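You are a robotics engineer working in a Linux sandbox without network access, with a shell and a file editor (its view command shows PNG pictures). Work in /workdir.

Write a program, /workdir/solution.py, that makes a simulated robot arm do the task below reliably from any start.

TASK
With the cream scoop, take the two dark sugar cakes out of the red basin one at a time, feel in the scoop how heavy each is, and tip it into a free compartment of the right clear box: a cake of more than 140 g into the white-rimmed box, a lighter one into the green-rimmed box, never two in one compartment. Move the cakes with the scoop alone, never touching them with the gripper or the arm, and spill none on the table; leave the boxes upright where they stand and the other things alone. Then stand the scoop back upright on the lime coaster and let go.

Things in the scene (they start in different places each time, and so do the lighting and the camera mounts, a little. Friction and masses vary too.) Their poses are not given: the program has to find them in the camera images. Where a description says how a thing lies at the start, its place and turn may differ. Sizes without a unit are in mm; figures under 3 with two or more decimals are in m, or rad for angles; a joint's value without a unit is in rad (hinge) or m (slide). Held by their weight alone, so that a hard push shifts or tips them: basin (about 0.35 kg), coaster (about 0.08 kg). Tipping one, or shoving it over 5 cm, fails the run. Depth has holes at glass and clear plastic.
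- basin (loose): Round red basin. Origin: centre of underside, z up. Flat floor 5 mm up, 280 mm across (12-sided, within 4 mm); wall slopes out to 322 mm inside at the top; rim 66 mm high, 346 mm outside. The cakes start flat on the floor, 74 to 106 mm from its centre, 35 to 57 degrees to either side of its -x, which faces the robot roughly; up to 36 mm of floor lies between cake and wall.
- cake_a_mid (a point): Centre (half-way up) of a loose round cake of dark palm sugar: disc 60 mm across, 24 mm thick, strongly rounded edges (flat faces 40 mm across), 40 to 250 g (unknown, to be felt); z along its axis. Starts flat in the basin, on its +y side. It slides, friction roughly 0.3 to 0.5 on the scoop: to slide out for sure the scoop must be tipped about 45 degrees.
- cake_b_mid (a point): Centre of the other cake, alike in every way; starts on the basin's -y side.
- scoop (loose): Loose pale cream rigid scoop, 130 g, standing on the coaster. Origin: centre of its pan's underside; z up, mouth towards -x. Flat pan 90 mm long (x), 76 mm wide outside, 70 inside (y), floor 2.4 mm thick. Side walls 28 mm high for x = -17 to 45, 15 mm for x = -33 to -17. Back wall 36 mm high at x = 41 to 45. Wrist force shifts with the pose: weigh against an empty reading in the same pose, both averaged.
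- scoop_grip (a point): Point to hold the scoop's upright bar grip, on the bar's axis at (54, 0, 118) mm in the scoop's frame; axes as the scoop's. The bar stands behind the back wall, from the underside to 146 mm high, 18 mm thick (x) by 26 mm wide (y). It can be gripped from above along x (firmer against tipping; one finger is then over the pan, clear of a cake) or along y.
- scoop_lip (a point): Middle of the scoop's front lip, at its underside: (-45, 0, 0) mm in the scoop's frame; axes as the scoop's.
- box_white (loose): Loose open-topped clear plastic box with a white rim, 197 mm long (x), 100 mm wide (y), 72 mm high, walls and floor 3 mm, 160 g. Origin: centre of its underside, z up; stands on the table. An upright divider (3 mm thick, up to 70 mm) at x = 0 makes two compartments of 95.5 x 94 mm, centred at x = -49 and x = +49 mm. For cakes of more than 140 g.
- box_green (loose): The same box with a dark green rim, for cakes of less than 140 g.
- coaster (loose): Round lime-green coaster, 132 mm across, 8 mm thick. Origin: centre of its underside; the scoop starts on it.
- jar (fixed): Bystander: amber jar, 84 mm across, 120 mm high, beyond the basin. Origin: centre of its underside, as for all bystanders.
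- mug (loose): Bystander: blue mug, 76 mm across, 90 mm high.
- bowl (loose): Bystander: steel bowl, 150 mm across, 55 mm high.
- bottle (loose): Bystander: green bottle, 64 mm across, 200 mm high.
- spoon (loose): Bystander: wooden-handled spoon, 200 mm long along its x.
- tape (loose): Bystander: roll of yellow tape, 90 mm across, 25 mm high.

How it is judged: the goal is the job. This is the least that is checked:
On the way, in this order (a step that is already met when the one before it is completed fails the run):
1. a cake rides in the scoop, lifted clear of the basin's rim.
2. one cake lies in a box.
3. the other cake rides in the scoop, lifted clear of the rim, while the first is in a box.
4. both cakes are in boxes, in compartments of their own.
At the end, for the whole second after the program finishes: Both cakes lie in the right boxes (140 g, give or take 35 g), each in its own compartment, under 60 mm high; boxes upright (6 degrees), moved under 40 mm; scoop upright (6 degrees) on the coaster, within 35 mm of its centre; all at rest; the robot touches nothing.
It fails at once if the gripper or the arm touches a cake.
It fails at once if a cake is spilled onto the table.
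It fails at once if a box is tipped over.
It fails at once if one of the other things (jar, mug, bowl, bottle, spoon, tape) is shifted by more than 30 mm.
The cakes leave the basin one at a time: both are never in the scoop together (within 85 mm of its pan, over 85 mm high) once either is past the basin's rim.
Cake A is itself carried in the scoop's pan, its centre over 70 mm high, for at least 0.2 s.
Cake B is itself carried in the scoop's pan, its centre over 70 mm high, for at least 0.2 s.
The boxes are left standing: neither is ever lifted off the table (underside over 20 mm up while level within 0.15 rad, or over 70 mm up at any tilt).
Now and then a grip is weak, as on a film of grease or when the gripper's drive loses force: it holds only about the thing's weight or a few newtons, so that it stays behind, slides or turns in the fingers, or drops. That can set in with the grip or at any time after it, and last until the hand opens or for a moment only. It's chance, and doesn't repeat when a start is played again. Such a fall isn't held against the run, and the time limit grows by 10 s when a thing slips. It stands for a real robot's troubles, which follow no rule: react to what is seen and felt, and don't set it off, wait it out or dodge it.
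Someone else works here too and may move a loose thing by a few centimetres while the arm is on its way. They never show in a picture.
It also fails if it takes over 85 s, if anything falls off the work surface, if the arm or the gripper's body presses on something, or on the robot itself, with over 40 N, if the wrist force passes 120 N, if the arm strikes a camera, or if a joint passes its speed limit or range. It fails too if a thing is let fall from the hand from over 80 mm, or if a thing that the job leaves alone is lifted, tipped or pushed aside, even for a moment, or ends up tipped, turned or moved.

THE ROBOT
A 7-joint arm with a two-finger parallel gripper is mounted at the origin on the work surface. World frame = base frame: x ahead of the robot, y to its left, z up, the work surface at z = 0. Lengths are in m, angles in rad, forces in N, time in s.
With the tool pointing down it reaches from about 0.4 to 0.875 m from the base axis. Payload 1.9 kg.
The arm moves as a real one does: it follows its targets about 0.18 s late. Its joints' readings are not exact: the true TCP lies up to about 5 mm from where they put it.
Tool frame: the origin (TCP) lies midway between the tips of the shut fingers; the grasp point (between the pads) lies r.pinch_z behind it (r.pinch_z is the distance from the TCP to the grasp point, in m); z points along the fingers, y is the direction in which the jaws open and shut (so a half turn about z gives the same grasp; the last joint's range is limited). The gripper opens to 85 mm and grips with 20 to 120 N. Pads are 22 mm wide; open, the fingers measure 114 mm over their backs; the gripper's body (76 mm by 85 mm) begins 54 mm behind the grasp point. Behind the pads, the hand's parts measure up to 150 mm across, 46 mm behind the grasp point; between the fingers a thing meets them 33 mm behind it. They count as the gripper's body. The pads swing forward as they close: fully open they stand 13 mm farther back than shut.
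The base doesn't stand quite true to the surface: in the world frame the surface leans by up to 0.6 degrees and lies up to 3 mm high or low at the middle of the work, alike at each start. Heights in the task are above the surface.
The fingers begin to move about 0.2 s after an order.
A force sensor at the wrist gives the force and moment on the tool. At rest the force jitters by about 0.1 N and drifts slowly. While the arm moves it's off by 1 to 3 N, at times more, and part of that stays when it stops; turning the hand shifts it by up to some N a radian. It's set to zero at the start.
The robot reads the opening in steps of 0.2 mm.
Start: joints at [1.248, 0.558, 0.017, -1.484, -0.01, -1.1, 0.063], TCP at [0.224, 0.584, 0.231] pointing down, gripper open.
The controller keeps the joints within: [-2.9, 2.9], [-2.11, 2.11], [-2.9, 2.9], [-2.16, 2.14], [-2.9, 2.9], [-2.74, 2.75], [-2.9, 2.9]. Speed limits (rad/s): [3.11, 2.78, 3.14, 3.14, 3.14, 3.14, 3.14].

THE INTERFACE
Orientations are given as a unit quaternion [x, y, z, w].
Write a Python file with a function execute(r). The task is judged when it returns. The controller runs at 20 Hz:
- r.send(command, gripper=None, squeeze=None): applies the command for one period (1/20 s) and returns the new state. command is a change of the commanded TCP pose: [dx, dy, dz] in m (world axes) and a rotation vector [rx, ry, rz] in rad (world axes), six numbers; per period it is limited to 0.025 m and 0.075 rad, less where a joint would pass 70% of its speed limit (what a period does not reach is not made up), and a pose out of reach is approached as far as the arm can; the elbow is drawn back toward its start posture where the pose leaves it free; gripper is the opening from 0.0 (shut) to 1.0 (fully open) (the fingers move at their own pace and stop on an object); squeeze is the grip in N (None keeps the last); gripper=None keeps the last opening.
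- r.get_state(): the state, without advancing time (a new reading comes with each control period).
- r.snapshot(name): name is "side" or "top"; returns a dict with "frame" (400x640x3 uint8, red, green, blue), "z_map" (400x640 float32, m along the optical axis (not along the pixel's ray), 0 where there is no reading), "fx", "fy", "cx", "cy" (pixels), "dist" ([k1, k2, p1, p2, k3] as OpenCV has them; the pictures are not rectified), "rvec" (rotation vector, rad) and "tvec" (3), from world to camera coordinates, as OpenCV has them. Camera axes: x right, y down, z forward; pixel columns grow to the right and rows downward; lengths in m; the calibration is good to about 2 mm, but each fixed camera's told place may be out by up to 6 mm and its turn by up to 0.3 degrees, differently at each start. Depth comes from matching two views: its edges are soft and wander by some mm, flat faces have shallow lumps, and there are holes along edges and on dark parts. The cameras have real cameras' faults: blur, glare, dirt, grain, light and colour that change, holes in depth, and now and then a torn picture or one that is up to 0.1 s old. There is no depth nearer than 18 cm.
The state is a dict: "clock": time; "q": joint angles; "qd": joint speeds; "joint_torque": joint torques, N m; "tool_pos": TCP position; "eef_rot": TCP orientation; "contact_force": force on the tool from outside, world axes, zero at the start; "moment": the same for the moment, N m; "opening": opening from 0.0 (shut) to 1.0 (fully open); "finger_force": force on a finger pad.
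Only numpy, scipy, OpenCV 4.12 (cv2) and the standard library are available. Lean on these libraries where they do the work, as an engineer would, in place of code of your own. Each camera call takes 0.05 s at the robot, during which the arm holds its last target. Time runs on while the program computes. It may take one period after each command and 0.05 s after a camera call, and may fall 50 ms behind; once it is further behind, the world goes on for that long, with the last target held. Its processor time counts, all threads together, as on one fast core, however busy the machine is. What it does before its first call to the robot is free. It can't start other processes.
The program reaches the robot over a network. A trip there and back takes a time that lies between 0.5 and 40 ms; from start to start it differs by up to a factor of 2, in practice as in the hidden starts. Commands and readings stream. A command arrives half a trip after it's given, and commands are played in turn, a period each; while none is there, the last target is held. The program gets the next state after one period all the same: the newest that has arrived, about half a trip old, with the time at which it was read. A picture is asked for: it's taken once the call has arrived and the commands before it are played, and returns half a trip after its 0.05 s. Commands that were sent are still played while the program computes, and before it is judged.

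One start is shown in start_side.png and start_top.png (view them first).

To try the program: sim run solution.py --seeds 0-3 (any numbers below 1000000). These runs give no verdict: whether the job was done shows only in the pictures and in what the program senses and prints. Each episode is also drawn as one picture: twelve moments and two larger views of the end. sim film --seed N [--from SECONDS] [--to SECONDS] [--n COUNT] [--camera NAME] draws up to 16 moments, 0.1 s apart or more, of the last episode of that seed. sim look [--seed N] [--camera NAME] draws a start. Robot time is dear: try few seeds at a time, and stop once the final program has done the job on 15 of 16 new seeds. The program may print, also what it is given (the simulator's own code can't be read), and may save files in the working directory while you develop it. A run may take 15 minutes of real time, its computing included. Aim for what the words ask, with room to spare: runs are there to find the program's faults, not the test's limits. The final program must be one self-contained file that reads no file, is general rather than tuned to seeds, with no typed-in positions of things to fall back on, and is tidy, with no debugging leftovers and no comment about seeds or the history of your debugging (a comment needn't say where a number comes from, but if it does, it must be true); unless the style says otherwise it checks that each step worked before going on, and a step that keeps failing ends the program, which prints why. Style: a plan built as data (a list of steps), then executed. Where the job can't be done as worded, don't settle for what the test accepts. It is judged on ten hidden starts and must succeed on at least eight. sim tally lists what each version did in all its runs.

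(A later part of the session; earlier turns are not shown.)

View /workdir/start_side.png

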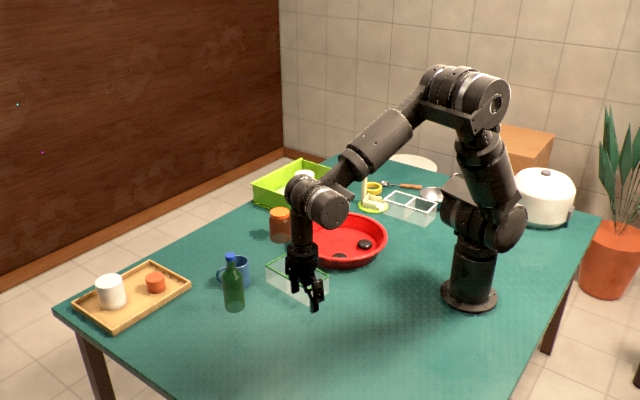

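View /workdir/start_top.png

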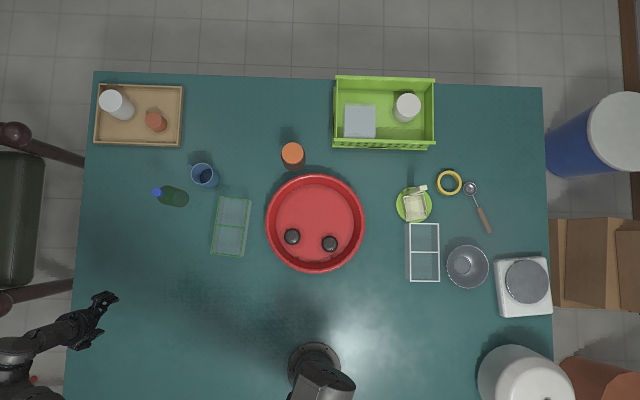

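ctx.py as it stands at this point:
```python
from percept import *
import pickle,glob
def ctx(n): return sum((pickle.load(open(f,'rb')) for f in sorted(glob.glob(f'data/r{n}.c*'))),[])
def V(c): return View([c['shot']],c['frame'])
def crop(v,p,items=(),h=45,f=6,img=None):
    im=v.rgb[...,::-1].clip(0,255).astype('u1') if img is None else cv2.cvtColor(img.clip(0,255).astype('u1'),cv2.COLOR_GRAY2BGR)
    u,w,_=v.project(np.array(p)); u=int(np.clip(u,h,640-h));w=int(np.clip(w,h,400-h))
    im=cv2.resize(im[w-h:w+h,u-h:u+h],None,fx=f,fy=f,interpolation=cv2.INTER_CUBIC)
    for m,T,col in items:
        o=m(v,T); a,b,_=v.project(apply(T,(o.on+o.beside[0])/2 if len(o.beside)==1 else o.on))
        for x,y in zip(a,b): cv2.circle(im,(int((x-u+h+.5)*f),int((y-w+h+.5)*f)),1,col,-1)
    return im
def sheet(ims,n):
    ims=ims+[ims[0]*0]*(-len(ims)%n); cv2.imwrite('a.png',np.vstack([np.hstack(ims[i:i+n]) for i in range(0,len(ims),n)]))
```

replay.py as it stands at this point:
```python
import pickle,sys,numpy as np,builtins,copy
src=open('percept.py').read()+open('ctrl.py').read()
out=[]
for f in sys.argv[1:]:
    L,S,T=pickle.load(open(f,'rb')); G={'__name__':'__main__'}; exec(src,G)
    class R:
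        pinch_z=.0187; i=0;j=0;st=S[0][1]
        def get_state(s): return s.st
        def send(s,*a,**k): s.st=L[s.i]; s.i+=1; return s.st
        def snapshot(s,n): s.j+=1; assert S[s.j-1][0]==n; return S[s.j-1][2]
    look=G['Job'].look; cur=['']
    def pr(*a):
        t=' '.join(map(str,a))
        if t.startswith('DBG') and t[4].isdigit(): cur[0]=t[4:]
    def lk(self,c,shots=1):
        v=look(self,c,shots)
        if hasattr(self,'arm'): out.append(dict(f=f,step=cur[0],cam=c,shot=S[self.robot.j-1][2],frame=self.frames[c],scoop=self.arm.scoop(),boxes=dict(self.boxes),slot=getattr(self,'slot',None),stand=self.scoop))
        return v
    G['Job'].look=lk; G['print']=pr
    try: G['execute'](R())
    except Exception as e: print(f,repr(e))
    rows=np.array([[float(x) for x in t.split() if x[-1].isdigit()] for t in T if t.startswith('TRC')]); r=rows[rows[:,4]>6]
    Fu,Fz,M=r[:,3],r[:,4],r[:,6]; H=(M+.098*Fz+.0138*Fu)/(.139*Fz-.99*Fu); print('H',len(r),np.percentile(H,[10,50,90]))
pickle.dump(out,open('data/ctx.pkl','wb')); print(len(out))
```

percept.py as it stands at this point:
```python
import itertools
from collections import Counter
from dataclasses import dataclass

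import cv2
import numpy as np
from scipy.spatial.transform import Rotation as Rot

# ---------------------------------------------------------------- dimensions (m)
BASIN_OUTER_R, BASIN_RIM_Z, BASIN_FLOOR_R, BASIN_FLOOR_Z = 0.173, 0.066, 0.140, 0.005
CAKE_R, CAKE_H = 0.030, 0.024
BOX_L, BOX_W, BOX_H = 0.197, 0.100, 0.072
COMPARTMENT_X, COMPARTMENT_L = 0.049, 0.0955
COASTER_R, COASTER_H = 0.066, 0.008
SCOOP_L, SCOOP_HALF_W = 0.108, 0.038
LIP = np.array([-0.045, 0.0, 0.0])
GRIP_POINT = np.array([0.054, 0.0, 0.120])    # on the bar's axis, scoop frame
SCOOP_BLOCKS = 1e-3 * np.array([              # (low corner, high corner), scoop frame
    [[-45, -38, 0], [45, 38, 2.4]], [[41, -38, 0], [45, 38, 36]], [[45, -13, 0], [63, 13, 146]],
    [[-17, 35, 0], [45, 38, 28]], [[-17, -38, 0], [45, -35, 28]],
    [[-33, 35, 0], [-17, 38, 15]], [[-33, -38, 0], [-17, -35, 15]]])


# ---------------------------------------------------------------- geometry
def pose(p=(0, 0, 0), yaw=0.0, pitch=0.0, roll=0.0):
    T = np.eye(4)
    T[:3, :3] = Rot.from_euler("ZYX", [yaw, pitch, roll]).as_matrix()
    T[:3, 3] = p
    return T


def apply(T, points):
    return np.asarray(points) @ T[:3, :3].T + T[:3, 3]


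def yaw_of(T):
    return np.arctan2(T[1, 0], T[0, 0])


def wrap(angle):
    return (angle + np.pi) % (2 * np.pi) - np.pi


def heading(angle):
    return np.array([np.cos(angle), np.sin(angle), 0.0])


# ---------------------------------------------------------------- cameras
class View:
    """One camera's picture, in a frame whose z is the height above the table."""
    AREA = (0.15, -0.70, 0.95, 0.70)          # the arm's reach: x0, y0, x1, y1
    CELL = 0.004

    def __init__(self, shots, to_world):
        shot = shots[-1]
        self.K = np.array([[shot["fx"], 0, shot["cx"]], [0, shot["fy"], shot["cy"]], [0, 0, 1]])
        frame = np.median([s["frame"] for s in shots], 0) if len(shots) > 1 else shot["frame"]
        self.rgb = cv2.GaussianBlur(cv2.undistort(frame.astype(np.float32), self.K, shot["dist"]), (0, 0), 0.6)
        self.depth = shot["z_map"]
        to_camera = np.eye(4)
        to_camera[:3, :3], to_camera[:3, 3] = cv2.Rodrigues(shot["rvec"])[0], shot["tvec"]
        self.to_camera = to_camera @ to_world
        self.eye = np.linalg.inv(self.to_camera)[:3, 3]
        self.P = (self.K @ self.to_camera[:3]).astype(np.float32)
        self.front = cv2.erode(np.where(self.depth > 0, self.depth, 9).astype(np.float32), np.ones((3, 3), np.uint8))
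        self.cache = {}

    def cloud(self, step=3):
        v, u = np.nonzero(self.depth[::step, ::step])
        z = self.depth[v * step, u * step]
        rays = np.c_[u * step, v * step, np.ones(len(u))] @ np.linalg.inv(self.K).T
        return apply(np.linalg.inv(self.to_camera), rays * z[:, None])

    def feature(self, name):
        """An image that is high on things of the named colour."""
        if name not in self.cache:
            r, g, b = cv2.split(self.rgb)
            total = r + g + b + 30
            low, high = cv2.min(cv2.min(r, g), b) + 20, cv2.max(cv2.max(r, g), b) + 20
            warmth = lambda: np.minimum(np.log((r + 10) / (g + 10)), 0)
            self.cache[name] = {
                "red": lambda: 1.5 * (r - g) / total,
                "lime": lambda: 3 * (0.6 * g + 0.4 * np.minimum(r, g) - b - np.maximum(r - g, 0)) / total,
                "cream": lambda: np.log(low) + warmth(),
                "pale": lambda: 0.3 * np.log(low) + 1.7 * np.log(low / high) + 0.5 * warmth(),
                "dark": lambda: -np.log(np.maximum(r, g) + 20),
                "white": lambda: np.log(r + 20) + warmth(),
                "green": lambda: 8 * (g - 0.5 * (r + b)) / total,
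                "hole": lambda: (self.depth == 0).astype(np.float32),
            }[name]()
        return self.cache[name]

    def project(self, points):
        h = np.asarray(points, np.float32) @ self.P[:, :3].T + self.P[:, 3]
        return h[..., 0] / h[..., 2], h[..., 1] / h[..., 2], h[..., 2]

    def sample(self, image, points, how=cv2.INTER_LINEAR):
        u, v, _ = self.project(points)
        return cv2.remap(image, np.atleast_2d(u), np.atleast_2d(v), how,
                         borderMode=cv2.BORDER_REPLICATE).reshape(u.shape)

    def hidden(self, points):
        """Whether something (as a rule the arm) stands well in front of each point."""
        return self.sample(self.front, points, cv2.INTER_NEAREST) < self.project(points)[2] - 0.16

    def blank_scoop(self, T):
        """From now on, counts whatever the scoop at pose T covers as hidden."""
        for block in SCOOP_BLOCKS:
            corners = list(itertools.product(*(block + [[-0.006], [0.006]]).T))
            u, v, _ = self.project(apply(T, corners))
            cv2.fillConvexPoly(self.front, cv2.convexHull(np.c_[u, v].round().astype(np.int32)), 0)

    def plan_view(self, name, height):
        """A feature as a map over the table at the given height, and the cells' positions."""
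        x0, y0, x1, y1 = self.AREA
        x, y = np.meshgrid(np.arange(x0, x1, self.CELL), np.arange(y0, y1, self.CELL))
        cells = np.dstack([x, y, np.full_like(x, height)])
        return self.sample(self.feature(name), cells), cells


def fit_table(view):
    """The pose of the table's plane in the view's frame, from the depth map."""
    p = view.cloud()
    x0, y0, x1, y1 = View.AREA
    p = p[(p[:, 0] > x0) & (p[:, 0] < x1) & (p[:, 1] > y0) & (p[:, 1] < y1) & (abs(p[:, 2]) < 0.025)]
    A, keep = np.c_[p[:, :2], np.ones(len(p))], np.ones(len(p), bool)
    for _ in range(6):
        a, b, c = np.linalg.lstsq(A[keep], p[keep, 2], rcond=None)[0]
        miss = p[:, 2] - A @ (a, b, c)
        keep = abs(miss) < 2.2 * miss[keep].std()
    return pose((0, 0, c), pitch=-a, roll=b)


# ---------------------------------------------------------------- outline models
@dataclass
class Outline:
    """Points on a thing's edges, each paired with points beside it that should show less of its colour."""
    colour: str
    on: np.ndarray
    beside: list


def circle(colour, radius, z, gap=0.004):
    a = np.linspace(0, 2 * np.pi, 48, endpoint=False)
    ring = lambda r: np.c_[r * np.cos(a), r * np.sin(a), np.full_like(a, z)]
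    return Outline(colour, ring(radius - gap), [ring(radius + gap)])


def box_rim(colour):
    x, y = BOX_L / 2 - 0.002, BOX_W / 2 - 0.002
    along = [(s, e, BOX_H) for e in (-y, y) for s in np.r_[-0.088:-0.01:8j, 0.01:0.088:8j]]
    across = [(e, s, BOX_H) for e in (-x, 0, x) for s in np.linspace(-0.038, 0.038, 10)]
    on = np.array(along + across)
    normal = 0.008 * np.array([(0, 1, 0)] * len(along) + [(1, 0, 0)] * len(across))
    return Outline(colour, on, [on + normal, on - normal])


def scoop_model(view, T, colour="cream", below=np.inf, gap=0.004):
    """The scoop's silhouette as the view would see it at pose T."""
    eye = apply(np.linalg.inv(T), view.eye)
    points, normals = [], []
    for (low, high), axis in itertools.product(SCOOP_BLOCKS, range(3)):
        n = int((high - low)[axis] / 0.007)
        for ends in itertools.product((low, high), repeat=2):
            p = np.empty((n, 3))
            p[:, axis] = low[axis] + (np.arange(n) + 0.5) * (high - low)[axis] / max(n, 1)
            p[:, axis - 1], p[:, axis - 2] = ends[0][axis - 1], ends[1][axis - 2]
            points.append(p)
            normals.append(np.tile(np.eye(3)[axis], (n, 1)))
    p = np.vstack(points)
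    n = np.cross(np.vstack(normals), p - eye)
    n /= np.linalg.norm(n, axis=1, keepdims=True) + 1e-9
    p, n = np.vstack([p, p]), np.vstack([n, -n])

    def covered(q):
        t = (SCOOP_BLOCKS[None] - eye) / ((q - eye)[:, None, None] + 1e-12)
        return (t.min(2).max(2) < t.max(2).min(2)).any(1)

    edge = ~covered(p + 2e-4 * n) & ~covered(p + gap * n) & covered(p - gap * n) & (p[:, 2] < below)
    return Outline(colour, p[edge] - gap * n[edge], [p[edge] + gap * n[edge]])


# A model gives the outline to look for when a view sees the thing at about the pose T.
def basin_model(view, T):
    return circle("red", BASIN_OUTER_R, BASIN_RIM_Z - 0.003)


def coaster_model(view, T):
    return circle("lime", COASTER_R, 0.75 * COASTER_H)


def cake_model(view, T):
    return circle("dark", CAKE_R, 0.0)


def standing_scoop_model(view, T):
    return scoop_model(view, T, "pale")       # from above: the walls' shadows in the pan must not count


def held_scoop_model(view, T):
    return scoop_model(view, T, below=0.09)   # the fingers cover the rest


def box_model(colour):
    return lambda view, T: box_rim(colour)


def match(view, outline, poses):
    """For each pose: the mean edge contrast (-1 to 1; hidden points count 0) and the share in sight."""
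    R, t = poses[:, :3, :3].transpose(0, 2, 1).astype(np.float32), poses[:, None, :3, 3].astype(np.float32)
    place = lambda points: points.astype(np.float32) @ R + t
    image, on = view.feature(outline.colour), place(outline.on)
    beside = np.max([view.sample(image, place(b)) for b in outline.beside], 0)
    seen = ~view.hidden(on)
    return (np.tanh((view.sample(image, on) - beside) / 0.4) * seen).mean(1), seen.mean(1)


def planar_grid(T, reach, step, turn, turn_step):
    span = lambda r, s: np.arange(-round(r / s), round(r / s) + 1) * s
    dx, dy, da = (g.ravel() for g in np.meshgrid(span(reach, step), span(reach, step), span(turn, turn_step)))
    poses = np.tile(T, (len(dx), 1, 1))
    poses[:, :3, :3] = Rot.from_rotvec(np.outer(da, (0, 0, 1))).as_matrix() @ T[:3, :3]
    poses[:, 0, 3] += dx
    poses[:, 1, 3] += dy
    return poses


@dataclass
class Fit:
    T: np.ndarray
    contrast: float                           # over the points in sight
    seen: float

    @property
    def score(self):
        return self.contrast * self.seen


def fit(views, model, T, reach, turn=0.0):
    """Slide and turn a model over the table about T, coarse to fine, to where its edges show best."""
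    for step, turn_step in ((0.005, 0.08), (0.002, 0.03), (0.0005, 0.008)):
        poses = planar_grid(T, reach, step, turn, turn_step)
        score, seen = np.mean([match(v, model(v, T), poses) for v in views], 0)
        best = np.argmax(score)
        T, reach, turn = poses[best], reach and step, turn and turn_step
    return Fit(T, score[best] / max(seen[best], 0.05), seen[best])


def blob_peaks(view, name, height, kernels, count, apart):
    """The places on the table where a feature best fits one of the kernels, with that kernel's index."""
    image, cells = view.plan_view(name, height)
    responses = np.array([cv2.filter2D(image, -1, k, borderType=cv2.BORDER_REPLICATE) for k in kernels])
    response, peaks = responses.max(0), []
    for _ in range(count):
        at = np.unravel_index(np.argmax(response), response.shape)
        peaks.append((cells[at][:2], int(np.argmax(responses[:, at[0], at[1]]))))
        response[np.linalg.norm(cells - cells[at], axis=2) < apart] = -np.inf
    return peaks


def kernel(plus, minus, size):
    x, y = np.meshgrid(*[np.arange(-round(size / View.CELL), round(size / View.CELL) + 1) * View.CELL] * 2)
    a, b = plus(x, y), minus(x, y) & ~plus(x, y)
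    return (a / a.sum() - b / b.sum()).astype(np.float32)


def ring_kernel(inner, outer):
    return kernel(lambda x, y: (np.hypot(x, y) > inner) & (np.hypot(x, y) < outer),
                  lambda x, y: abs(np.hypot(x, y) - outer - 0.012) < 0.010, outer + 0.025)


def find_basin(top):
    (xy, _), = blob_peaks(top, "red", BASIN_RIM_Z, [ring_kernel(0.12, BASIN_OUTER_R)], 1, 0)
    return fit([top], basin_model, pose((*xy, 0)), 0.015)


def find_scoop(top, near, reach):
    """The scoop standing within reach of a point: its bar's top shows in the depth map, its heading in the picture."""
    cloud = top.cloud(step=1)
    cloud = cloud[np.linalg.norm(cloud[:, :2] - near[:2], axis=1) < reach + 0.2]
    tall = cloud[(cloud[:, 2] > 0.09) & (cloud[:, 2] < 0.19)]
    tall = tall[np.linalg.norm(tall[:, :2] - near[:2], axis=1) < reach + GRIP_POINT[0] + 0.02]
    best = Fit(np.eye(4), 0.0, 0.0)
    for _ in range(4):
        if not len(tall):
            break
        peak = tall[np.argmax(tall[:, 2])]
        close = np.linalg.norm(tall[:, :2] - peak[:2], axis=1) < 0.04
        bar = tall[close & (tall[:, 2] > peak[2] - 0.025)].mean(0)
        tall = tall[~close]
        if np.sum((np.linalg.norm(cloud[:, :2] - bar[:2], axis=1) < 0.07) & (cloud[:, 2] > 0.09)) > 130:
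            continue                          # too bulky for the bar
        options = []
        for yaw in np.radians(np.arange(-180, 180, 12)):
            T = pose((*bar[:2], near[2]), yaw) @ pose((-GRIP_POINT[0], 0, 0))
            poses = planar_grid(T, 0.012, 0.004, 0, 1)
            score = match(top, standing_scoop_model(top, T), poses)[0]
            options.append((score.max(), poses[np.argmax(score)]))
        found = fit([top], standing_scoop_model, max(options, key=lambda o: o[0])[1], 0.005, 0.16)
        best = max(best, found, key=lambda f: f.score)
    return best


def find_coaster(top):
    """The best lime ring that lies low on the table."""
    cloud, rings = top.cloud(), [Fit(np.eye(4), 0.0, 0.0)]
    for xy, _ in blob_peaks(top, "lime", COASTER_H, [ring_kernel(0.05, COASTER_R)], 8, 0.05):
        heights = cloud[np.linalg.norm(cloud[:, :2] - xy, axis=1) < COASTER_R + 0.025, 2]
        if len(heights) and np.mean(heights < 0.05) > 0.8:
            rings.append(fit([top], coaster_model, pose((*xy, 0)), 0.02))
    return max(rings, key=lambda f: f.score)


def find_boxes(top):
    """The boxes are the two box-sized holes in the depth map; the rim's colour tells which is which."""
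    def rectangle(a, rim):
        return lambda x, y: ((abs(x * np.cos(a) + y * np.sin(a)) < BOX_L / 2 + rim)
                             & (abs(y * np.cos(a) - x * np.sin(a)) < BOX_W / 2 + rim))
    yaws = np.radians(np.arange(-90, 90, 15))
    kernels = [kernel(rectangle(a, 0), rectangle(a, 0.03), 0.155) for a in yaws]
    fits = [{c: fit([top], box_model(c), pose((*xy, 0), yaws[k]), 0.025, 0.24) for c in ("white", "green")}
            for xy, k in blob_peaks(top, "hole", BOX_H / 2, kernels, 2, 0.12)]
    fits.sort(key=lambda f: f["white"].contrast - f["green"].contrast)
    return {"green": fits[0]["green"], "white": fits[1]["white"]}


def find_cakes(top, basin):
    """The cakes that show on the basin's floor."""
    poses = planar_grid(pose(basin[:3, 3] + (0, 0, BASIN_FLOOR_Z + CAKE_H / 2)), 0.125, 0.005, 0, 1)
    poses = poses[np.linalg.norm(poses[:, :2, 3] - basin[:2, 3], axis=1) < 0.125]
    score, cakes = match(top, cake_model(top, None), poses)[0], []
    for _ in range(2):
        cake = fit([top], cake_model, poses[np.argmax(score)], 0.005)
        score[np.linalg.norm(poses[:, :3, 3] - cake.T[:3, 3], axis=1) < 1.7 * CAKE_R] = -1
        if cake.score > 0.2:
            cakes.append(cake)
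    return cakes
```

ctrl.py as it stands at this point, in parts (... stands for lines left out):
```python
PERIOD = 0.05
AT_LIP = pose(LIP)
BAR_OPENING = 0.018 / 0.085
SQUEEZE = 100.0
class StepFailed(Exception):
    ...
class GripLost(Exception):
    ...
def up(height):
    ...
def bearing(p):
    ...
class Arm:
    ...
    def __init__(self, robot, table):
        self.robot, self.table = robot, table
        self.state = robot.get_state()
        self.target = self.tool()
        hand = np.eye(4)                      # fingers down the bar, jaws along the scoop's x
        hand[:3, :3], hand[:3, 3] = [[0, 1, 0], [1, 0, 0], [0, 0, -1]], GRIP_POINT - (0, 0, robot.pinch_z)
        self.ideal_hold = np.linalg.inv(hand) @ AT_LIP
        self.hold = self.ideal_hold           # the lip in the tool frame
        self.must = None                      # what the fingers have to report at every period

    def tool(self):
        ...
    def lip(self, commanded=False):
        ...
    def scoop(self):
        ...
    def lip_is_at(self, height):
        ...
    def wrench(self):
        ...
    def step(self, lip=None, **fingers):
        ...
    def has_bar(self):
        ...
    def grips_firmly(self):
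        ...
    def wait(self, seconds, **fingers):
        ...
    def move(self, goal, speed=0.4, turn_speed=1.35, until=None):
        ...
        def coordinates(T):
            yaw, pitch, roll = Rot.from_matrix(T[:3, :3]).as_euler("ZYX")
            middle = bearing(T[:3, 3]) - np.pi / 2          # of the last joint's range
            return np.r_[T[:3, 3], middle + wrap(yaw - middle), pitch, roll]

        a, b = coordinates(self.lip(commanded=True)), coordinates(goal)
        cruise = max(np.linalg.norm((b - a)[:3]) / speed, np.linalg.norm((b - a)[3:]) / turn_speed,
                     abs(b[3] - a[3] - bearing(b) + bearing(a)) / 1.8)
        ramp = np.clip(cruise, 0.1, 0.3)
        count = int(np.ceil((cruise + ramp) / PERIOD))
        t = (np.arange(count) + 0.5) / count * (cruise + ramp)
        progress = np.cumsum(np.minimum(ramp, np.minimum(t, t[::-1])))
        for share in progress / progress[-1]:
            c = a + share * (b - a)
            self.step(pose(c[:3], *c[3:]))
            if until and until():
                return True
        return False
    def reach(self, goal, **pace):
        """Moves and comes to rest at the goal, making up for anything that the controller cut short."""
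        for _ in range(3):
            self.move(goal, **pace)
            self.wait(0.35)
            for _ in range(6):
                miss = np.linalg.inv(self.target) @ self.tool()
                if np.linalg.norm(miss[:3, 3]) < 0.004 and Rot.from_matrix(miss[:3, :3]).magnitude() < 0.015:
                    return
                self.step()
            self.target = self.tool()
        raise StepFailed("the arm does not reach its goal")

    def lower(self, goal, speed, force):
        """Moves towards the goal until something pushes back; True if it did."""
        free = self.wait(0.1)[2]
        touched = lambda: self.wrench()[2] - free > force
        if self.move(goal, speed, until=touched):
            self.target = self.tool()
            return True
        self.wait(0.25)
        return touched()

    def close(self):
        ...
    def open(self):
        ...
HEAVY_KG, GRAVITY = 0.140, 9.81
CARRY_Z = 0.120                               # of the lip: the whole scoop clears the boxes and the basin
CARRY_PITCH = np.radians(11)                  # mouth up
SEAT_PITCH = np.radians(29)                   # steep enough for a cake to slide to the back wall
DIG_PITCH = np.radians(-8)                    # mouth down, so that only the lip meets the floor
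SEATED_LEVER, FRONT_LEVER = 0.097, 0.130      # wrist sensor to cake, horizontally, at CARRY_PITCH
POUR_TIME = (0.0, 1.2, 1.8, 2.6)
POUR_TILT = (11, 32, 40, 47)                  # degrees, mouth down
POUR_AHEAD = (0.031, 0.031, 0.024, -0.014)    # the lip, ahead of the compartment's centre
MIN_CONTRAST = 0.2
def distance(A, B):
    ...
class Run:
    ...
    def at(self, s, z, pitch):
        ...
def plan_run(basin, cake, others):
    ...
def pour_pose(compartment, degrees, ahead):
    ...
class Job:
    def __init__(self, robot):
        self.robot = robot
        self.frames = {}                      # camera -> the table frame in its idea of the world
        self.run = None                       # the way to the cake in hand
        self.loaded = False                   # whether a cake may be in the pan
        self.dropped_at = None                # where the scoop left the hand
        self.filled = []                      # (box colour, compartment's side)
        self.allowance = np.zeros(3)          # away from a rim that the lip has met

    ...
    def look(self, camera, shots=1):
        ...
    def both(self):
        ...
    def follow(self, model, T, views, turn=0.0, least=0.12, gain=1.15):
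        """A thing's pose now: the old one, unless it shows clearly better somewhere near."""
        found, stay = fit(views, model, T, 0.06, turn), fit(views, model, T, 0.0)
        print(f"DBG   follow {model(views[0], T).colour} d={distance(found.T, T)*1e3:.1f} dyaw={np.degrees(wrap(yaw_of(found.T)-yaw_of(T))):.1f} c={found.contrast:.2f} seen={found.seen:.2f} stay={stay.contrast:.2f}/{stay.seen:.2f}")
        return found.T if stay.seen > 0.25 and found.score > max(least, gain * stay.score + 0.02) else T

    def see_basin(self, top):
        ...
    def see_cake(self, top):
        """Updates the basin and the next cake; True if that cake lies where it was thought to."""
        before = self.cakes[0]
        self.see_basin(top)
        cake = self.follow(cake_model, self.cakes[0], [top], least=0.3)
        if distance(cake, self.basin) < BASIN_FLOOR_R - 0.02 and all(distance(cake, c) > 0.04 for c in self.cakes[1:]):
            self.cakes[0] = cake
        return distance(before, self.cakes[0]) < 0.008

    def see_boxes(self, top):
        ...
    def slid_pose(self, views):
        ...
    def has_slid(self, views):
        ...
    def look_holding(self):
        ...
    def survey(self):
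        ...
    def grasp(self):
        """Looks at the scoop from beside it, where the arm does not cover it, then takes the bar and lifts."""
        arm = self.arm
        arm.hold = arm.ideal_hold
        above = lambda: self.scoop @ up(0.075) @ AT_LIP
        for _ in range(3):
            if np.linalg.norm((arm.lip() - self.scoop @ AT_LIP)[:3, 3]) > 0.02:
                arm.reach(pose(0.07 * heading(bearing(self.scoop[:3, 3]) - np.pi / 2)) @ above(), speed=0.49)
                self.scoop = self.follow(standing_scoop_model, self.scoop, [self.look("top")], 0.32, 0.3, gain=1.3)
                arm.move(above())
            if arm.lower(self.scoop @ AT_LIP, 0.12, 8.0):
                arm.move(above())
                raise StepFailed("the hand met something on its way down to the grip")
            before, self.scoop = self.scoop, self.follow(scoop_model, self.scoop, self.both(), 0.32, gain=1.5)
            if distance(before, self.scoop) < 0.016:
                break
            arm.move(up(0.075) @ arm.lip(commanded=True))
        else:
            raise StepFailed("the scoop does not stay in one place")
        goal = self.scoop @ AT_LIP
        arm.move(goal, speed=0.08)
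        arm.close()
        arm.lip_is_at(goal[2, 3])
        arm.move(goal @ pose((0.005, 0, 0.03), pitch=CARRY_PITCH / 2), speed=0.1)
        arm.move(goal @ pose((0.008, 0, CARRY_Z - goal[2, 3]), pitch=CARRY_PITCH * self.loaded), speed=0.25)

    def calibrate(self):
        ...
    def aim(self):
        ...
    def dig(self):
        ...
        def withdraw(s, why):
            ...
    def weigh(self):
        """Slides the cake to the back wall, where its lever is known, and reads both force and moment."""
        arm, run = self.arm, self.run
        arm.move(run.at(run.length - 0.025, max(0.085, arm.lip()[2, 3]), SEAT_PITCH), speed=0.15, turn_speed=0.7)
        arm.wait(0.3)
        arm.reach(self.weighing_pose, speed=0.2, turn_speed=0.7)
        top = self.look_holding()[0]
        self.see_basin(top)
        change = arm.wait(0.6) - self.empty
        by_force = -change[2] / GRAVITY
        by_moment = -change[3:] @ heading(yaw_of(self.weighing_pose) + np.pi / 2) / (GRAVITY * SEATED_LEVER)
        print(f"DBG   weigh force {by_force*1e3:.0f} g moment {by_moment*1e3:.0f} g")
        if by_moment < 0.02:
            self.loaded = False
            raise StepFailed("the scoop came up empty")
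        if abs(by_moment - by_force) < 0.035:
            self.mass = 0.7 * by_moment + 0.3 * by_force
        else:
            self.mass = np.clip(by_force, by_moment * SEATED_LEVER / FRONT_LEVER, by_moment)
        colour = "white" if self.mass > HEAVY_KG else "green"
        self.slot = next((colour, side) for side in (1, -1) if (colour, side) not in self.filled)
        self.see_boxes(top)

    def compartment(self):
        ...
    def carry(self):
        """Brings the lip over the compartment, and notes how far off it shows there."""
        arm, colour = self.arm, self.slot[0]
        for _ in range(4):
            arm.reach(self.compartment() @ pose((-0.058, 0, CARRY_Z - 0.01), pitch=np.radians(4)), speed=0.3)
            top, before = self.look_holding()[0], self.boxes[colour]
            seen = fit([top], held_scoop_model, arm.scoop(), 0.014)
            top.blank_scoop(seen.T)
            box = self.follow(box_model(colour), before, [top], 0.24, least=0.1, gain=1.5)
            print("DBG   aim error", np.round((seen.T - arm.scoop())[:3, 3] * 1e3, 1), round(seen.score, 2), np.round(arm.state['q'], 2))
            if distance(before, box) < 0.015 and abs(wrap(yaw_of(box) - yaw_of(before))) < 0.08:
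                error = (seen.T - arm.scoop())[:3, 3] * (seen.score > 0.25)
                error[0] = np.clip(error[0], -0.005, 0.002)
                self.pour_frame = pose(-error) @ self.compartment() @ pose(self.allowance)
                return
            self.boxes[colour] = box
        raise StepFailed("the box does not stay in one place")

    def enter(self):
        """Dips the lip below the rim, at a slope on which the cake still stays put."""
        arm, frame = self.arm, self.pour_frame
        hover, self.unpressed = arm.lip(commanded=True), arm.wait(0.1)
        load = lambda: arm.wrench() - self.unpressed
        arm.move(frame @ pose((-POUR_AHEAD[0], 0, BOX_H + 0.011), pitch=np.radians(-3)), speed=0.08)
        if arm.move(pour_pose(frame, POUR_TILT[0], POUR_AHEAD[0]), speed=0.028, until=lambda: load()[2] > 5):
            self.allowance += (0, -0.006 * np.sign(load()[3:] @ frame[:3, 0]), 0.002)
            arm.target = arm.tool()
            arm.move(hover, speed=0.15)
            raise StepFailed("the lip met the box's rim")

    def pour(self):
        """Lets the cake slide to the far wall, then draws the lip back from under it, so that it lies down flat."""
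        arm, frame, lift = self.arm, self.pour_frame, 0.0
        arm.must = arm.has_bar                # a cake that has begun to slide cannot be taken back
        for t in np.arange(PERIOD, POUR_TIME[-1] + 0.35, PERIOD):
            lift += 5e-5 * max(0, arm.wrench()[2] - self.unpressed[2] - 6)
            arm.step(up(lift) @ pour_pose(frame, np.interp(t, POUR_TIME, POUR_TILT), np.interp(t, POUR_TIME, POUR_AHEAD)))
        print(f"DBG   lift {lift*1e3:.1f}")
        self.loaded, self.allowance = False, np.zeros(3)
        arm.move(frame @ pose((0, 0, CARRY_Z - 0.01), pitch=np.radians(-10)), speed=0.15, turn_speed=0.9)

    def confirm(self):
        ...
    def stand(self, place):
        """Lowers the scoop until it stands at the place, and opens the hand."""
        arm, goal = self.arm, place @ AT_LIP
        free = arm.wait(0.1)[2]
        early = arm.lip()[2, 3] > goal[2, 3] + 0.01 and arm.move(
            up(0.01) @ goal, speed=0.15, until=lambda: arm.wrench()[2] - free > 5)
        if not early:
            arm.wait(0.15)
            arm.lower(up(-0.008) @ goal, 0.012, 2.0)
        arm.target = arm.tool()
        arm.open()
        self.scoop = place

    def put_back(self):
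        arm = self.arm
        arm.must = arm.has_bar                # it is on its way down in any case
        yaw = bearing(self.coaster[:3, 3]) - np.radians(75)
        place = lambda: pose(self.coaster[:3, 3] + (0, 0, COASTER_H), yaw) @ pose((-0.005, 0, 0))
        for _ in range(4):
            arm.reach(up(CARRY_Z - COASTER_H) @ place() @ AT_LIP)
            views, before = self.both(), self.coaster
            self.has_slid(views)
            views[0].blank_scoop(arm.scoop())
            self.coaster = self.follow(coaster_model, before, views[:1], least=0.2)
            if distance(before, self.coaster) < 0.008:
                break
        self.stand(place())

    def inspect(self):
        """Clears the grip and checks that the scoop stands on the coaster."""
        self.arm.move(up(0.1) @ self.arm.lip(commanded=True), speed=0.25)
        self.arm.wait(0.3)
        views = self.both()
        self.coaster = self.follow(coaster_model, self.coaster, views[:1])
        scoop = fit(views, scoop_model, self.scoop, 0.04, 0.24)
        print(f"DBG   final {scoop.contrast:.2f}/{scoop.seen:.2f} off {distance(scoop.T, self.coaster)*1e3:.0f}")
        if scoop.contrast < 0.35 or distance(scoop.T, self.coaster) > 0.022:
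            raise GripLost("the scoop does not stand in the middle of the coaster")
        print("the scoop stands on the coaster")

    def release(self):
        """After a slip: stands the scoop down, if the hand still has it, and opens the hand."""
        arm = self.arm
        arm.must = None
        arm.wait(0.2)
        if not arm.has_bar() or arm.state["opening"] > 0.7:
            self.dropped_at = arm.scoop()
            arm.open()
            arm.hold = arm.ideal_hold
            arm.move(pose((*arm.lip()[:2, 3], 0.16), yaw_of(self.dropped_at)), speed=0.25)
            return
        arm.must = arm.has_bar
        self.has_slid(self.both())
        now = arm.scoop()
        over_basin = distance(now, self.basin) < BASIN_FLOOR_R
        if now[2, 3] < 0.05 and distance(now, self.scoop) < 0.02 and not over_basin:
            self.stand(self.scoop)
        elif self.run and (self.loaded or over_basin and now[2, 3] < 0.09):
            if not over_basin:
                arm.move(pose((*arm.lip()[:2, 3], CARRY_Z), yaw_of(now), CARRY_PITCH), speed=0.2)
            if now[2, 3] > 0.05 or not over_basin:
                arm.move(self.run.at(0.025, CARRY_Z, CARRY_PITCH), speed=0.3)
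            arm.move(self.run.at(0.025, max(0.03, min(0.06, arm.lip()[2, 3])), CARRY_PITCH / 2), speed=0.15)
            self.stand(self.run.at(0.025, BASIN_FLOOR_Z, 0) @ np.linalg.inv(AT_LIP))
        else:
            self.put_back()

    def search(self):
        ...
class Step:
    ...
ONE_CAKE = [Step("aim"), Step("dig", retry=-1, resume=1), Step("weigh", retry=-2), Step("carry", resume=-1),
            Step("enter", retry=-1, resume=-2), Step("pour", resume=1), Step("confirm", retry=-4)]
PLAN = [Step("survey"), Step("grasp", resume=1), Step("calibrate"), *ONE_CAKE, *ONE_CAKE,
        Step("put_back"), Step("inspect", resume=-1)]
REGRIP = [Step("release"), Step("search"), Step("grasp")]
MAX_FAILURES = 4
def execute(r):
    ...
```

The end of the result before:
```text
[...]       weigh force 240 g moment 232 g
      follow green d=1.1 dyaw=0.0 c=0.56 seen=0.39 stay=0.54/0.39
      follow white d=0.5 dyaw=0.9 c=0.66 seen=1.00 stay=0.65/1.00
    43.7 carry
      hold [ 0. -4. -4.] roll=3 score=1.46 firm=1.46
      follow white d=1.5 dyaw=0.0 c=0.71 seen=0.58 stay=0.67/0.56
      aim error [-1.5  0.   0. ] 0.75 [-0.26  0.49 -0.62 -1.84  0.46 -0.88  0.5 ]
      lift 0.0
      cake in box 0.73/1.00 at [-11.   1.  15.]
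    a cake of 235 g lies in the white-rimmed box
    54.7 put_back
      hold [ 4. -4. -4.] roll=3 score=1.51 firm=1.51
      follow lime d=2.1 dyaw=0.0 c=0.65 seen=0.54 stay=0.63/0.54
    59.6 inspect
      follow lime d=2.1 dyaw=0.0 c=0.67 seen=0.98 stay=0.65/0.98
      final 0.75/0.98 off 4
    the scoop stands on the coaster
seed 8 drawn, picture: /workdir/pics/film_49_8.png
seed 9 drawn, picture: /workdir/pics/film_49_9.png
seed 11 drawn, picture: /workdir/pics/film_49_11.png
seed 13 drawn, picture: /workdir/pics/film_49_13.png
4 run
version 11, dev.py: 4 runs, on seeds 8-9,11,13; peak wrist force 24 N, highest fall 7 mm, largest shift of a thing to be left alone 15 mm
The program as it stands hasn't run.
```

```bash
cd /workdir; python3 - <<'E'
from ctx import *
ims=[]
for n in (18400979,18401246,18401115,18400874):
  for c in ctx(n):
    if c['cam']=='top' and c['step'].split()[1] in('carry','confirm'):
        v=V(c); f=fit([v],held_scoop_model,c['scoop'],.018); B=c['boxes'][c['slot'][0]]
        ims.append(crop(v,B[:3,3]+(.03,0,.07),[(held_scoop_model,f.T,(255,0,255))]*('carry' in c['step']),h=37,f=6))
sheet(ims,4)
E
```

View /workdir/a.png

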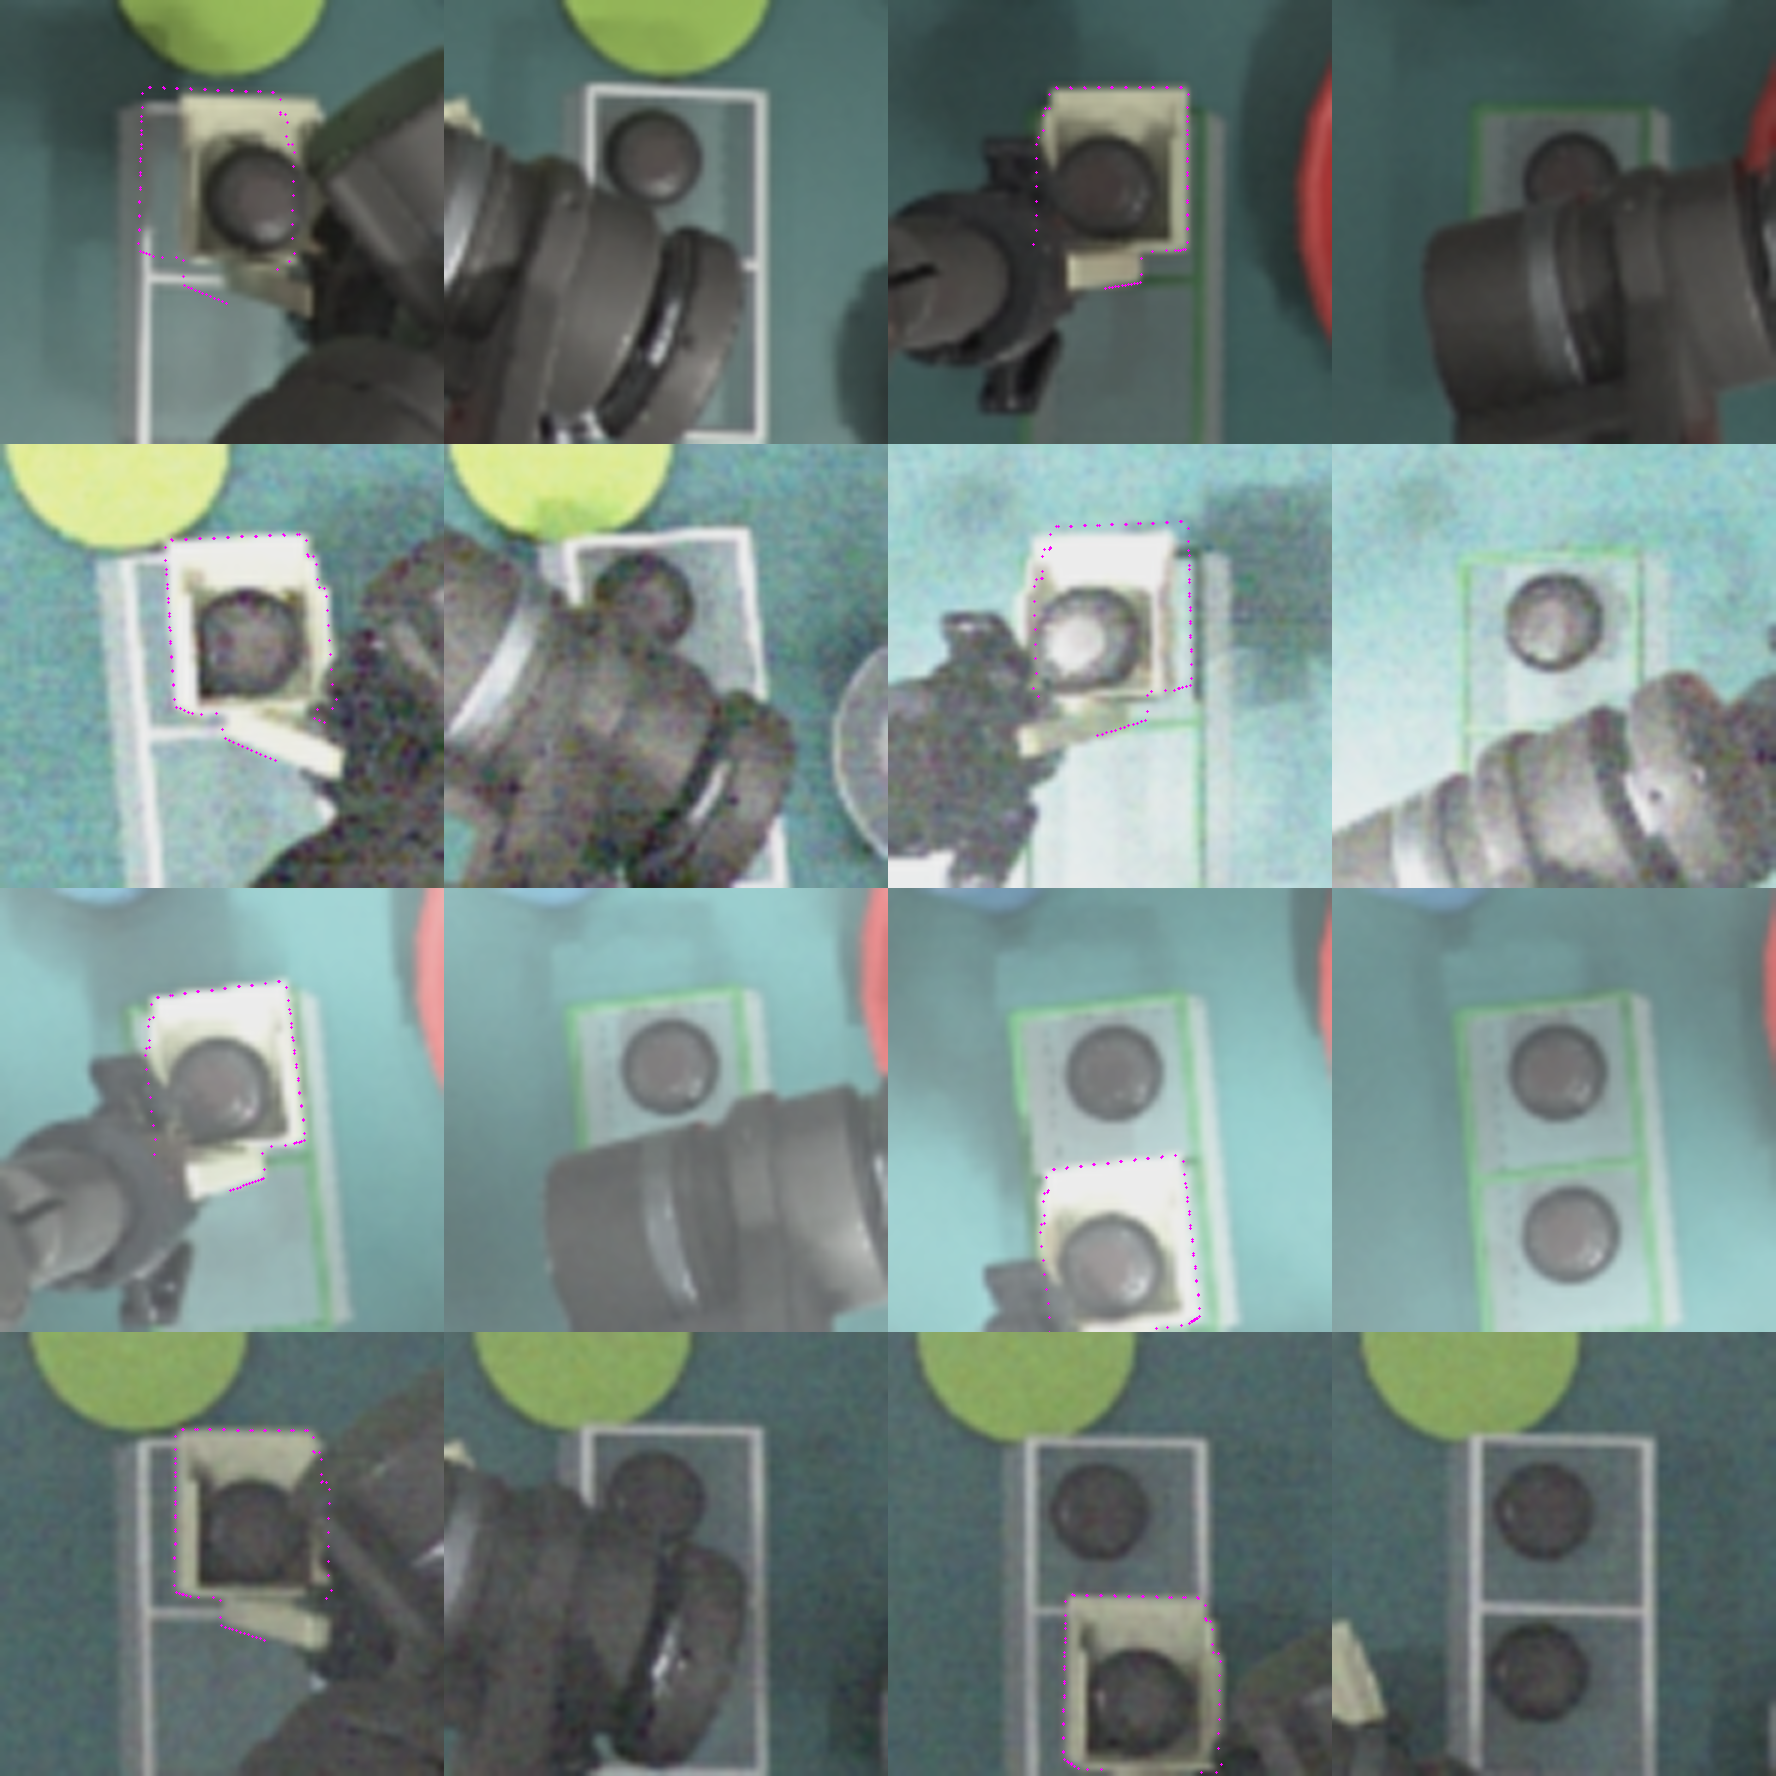

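```bash
cd /workdir; python3 - <<'E'
from ctx import *
for n in (18400979,18401246,18401115,18400874,18068982,18069183):
  for c in ctx(n):
    if c['cam']=='top' and c['step'].split()[1] in('carry',):
        v=V(c); S=c['scoop']; K=S@pose((.006,0,.0144)); k=fit([v],cake_model,K,.02); d=apply(np.linalg.inv(K),k.T[:3,3]); o='%s %s cake %5.1f %5.1f %.2f'%(n,c['step'],*d[:2]*1e3,k.score)
        r,g,b=cv2.split(v.rgb); base=v.feature('cream').copy(); lo=np.minimum(np.minimum(r,g),b)+20
        for ft in (base,.5*np.log(lo)+3*np.log((np.minimum(r,g)+10)/(b+10)),base+2*np.log((np.minimum(r,g)+10)/(b+10))):
            v.cache['cream']=ft
            for T,re in ((S,.018),(S@pose((0,d[1],0)),.005)):
                f=fit([v],held_scoop_model,T,re); o+=' | %5.1f %5.1f %.2f'%(*apply(np.linalg.inv(S),f.T[:3,3])[:2]*1e3,f.score)
        print(o)
E
```

```text
18400979 21.5 carry cake   7.5   0.6 0.62 |  -1.2 -19.5 0.33 |   1.5  -1.9 0.34 |  -0.0   1.0 0.71 |  -0.0   1.1 0.71 |   0.0   0.0 0.62 |   0.0   0.1 0.62
18400979 44.3 carry cake   4.3   9.4 0.63 |  -1.7  10.6 0.84 |  -1.5  10.4 0.84 |  -1.7  10.6 0.90 |  -1.5  10.4 0.90 |  -1.7  10.6 0.91 |  -1.5  10.4 0.91
18401246 21.7 carry cake   6.4  -1.4 0.82 |   1.0  -0.1 0.81 |   1.1   0.0 0.81 |   1.5   0.4 0.79 |   1.6   0.5 0.79 |   1.5   0.4 0.88 |   1.6   0.5 0.88
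18401246 44.3 carry cake   3.1   1.8 0.53 |  -7.6  15.5 0.31 |  -3.5   1.5 0.31 |  -4.6   6.8 0.67 |  -4.7   7.1 0.67 |  -5.6   6.3 0.56 |  -5.7   6.7 0.56
18401115 20.7 carry cake  11.7  13.7 0.58 |   5.8  14.4 0.72 |   6.1  14.4 0.72 |   5.4  15.4 0.77 |   5.3  15.5 0.77 |   5.4  15.0 0.84 |   5.2  15.0 0.84
18401115 43.3 carry cake  11.5   8.8 0.62 |   5.4  12.5 0.67 |   5.5  12.7 0.67 |   5.4  12.0 0.70 |   5.4  12.2 0.70 |   5.4  12.5 0.81 |   5.4  12.2 0.81
18400874 21.2 carry cake   9.0  -0.8 0.65 |   2.0   1.0 0.65 |   1.9   1.3 0.65 |   2.4   3.1 0.75 |   2.4   2.8 0.75 |   2.0   1.5 0.78 |   1.9   1.8 0.78
18400874 43.7 carry cake   8.1  -1.7 0.81 |   1.5   0.1 0.75 |   1.9   0.4 0.75 |   2.5   1.1 0.90 |   2.4   0.9 0.90 |   2.5   0.6 0.92 |   2.4   0.4 0.92
18068982 21.6 carry cake  10.5   1.2 0.66 | -12.5   3.3 0.45 |   5.0  -2.2 0.28 |   2.5   1.5 0.68 |   2.5   1.7 0.68 | -13.0   2.8 0.62 |   3.5   1.2 0.58
18068982 44.3 carry cake   4.8   9.9 0.66 |  -1.2  12.0 0.84 |  -1.4  12.4 0.84 |  -1.7  12.1 0.89 |  -1.4  11.9 0.89 |  -1.1  12.5 0.91 |  -1.4  12.4 0.91
18068982 44.3 carry cake   5.0  10.8 0.68 |  -1.4  12.6 0.83 |  -1.4  12.8 0.83 |  -1.4  12.6 0.92 |  -1.4  12.8 0.92 |  -1.4  13.1 0.93 |  -1.4  12.8 0.93
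18068982 51.3 carry cake   3.9   8.8 0.67 |  -1.0  12.1 0.86 |  -0.9  11.9 0.86 |  -1.0  12.1 0.92 |  -0.9  11.9 0.92 |  -1.0  12.1 0.94 |  -0.9  12.4 0.94
18069183 21.2 carry cake   7.9   4.2 0.78 |   2.6   0.7 0.54 |   2.6   0.4 0.54 |   2.6   1.2 0.82 |   2.7   1.4 0.82 |   2.6   1.2 0.82 |   2.7   0.9 0.82
18069183 43.1 carry cake   8.7  -3.4 0.84 |   2.7   2.2 0.62 |   2.6   2.4 0.62 |   1.2   2.4 0.84 |   1.0   2.0 0.84 |   0.7   2.4 0.83 |   0.6   2.1 0.83
```

```bash
cd /workdir; python3 - <<'E'
def rep(a,b,n=1):
    global s
    assert s.count(a)==n,(a,s.count(a))
    s=s.replace(a,b)
def between(a,b,new):
    global s
    i=s.index(a);j=s.index(b,i); s=s[:i]+new+s[j:]
s=open('percept.py').read()
rep('''                "dark":''','''                "yellowish": lambda: 0.5 * np.log(low) + 3 * np.log((np.minimum(r, g) + 10) / (b + 10)),
                "dark":''')
rep("def box_model(",'''def scoop_over_box_model(view, T):
    return scoop_model(view, T, "yellowish", below=0.09)    # a white rim must not count


def box_model(''')
open('percept.py','w').write(s)
s=open('ctrl.py').read()
rep('''            if until and until():
                return True''','''            if until and until():
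                self.step(self.lip())         # take back what the arm had yet to follow
                return True''')
rep('''            self.target = self.tool()
            return True
        self.wait(0.25)''','''            return True
        self.wait(0.25)''')
rep("            arm.target = arm.tool()\n            arm.move(hover","            arm.move(hover")
rep("fit([top], held_scoop_model, arm.scoop(), 0.014)","fit([top], scoop_over_box_model, arm.scoop(), 0.018)")
rep("(seen.score > 0.25)","(seen.score > 0.35)")
rep("np.clip(error[0], -0.005, 0.002)","np.clip(error[0], -0.007, 0.003)")
rep("stay.seen > 0.25","stay.seen > 0.15"); rep("[top], least=0.3)","[top], least=0.35)")
rep('''        arm.move(run.at(run.length - 0.025''','''        if distance(arm.lip(), self.basin) > BASIN_FLOOR_R + 0.01:
            arm.move(self.weighing_pose, speed=0.3)
        arm.move(run.at(run.length - 0.025''')
between("        free = arm.wait(0.1)[2]\n        early","    def put_back",'''        if arm.lip()[2, 3] > goal[2, 3] + 0.01:
            start, free = arm.lip(commanded=True), arm.wait(0.1)[2]
            arm.move(up(0.01) @ goal, speed=0.12, until=lambda: arm.wrench()[2] - free > 5)
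            arm.wait(0.2)
            if arm.lip()[2, 3] > goal[2, 3] + 0.025:
                arm.move(start, speed=0.15)
                raise StepFailed("the scoop met something on its way down")
        arm.lower(up(-0.008) @ goal, 0.013, 2.0)
        arm.open()
        self.scoop, self.lifted = place, False

''')
rep('''        place = lambda: pose(self.coaster[:3, 3] + (0, 0, COASTER_H), yaw) @ pose((-0.005, 0, 0))
''','''
        def place():
            """In the middle of the coaster, unless the basin's rim overhangs that."""
            outward = heading(bearing((self.coaster - self.basin)[:3, 3]))
            shift = np.clip(BASIN_OUTER_R + COASTER_R - distance(self.coaster, self.basin), 0, 0.02)
            return pose(self.coaster[:3, 3] + shift * outward + (0, 0, COASTER_H), yaw) @ pose((-0.005, 0, 0))

''')
rep("self.coaster) > 0.022","self.coaster) > 0.028")
rep("        arm.hold = arm.ideal_hold\n        above","        arm.hold, self.lifted = arm.ideal_hold, False\n        above")
rep("pitch=CARRY_PITCH * self.loaded), speed=0.25)\n","pitch=CARRY_PITCH * self.loaded), speed=0.25)\n        self.lifted = True\n")
rep("        self.loaded = False                   #","        self.lifted = False                   # whether the scoop has been taken from where it stood\n        self.loaded = False                   #")
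rep('''        arm.must = arm.has_bar
        self.has_slid(self.both())''','''        if not self.lifted and arm.scoop()[2, 3] < self.scoop[2, 3] + 0.003:
            arm.open()
            return
        arm.must = arm.has_bar
        self.has_slid(self.both())''')
rep("        if now[2, 3] < 0.05 and distance(now, self.scoop) < 0.02 and not over_basin:","        if not self.lifted:")
rep("/ 1.8)","/ 1.7)")
open('ctrl.py','w').write(s)
E
cat percept.py ctrl.py > mod.py; cat > t7.py <<'E'
from ctx import *
import mod,types
mod.print=lambda *a:None
g=np.random.default_rng(0); J=mod.Job(None); errs=[]; det={k:[] for k in ('none','dz10','dz16','dz30','roll8','roll15')}
for n in (18400979,18401246,18401115,18400874):
  C=ctx(n)
  for c,c2 in zip(C,C[1:]):
    st=c['step'].split()[1]
    if c['cam']=='top' and c2['cam']=='side' and st in('carry','aim','weigh','put_back'):
        vs=[V(c),V(c2)]; gp=pose(GRIP_POINT)
        for k,D in (('none',pose()),('dz10',pose((0,0,.01))),('dz16',pose((0,0,.016))),('dz30',pose((0,0,.03))),('roll8',pose(roll=.14)),('roll15',pose(roll=-.26))):
            S=c['scoop']@gp@D@np.linalg.inv(gp); J.arm=types.SimpleNamespace(scoop=lambda:S); det[k].append(J.slid_pose(vs) is not None)
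        if st=='carry':
            v=vs[0]; v.blank_scoop(fit([v],scoop_over_box_model,c['scoop'],.018).T); col=c['slot'][0]; B=c['boxes'][col]; e=[]
            for i in range(10):
                a=g.uniform(0,6.3); P=pose(B[:3,3]+g.uniform(.02,.05)*heading(a),yaw_of(B)+g.uniform(-.15,.15))
                e.append(round(mod.distance(J.follow(box_model(col),P,[v],.24,least=.1,gain=1.5),B)*1e3))
            print(n,col,e)
print({k:np.mean(v).round(2) for k,v in det.items()})
E
OMP_NUM_THREADS=1 python3 t7.py
```

```text
18400979 white [2, 0, 0, 2, 21, 2, 2, 0, 1, 0]
18400979 green [2, 1, 1, 2, 1, 1, 1, 2, 2, 2]
18401246 white [2, 2, 2, 2, 2, 2, 2, 2, 2, 2]
18401246 green [1, 1, 1, 1, 1, 1, 1, 1, 1, 1]
18401115 green [2, 2, 2, 2, 2, 98, 2, 98, 2, 2]
18401115 green [2, 2, 2, 2, 2, 2, 2, 2, 2, 2]
18400874 white [1, 41, 1, 1, 1, 1, 1, 1, 1, 1]
18400874 white [2, 2, 1, 2, 2, 2, 2, 2, 2, 2]
{'none': np.float64(0.0), 'dz10': np.float64(0.04), 'dz16': np.float64(0.75), 'dz30': np.float64(1.0), 'roll8': np.float64(0.07), 'roll15': np.float64(1.0)}
```

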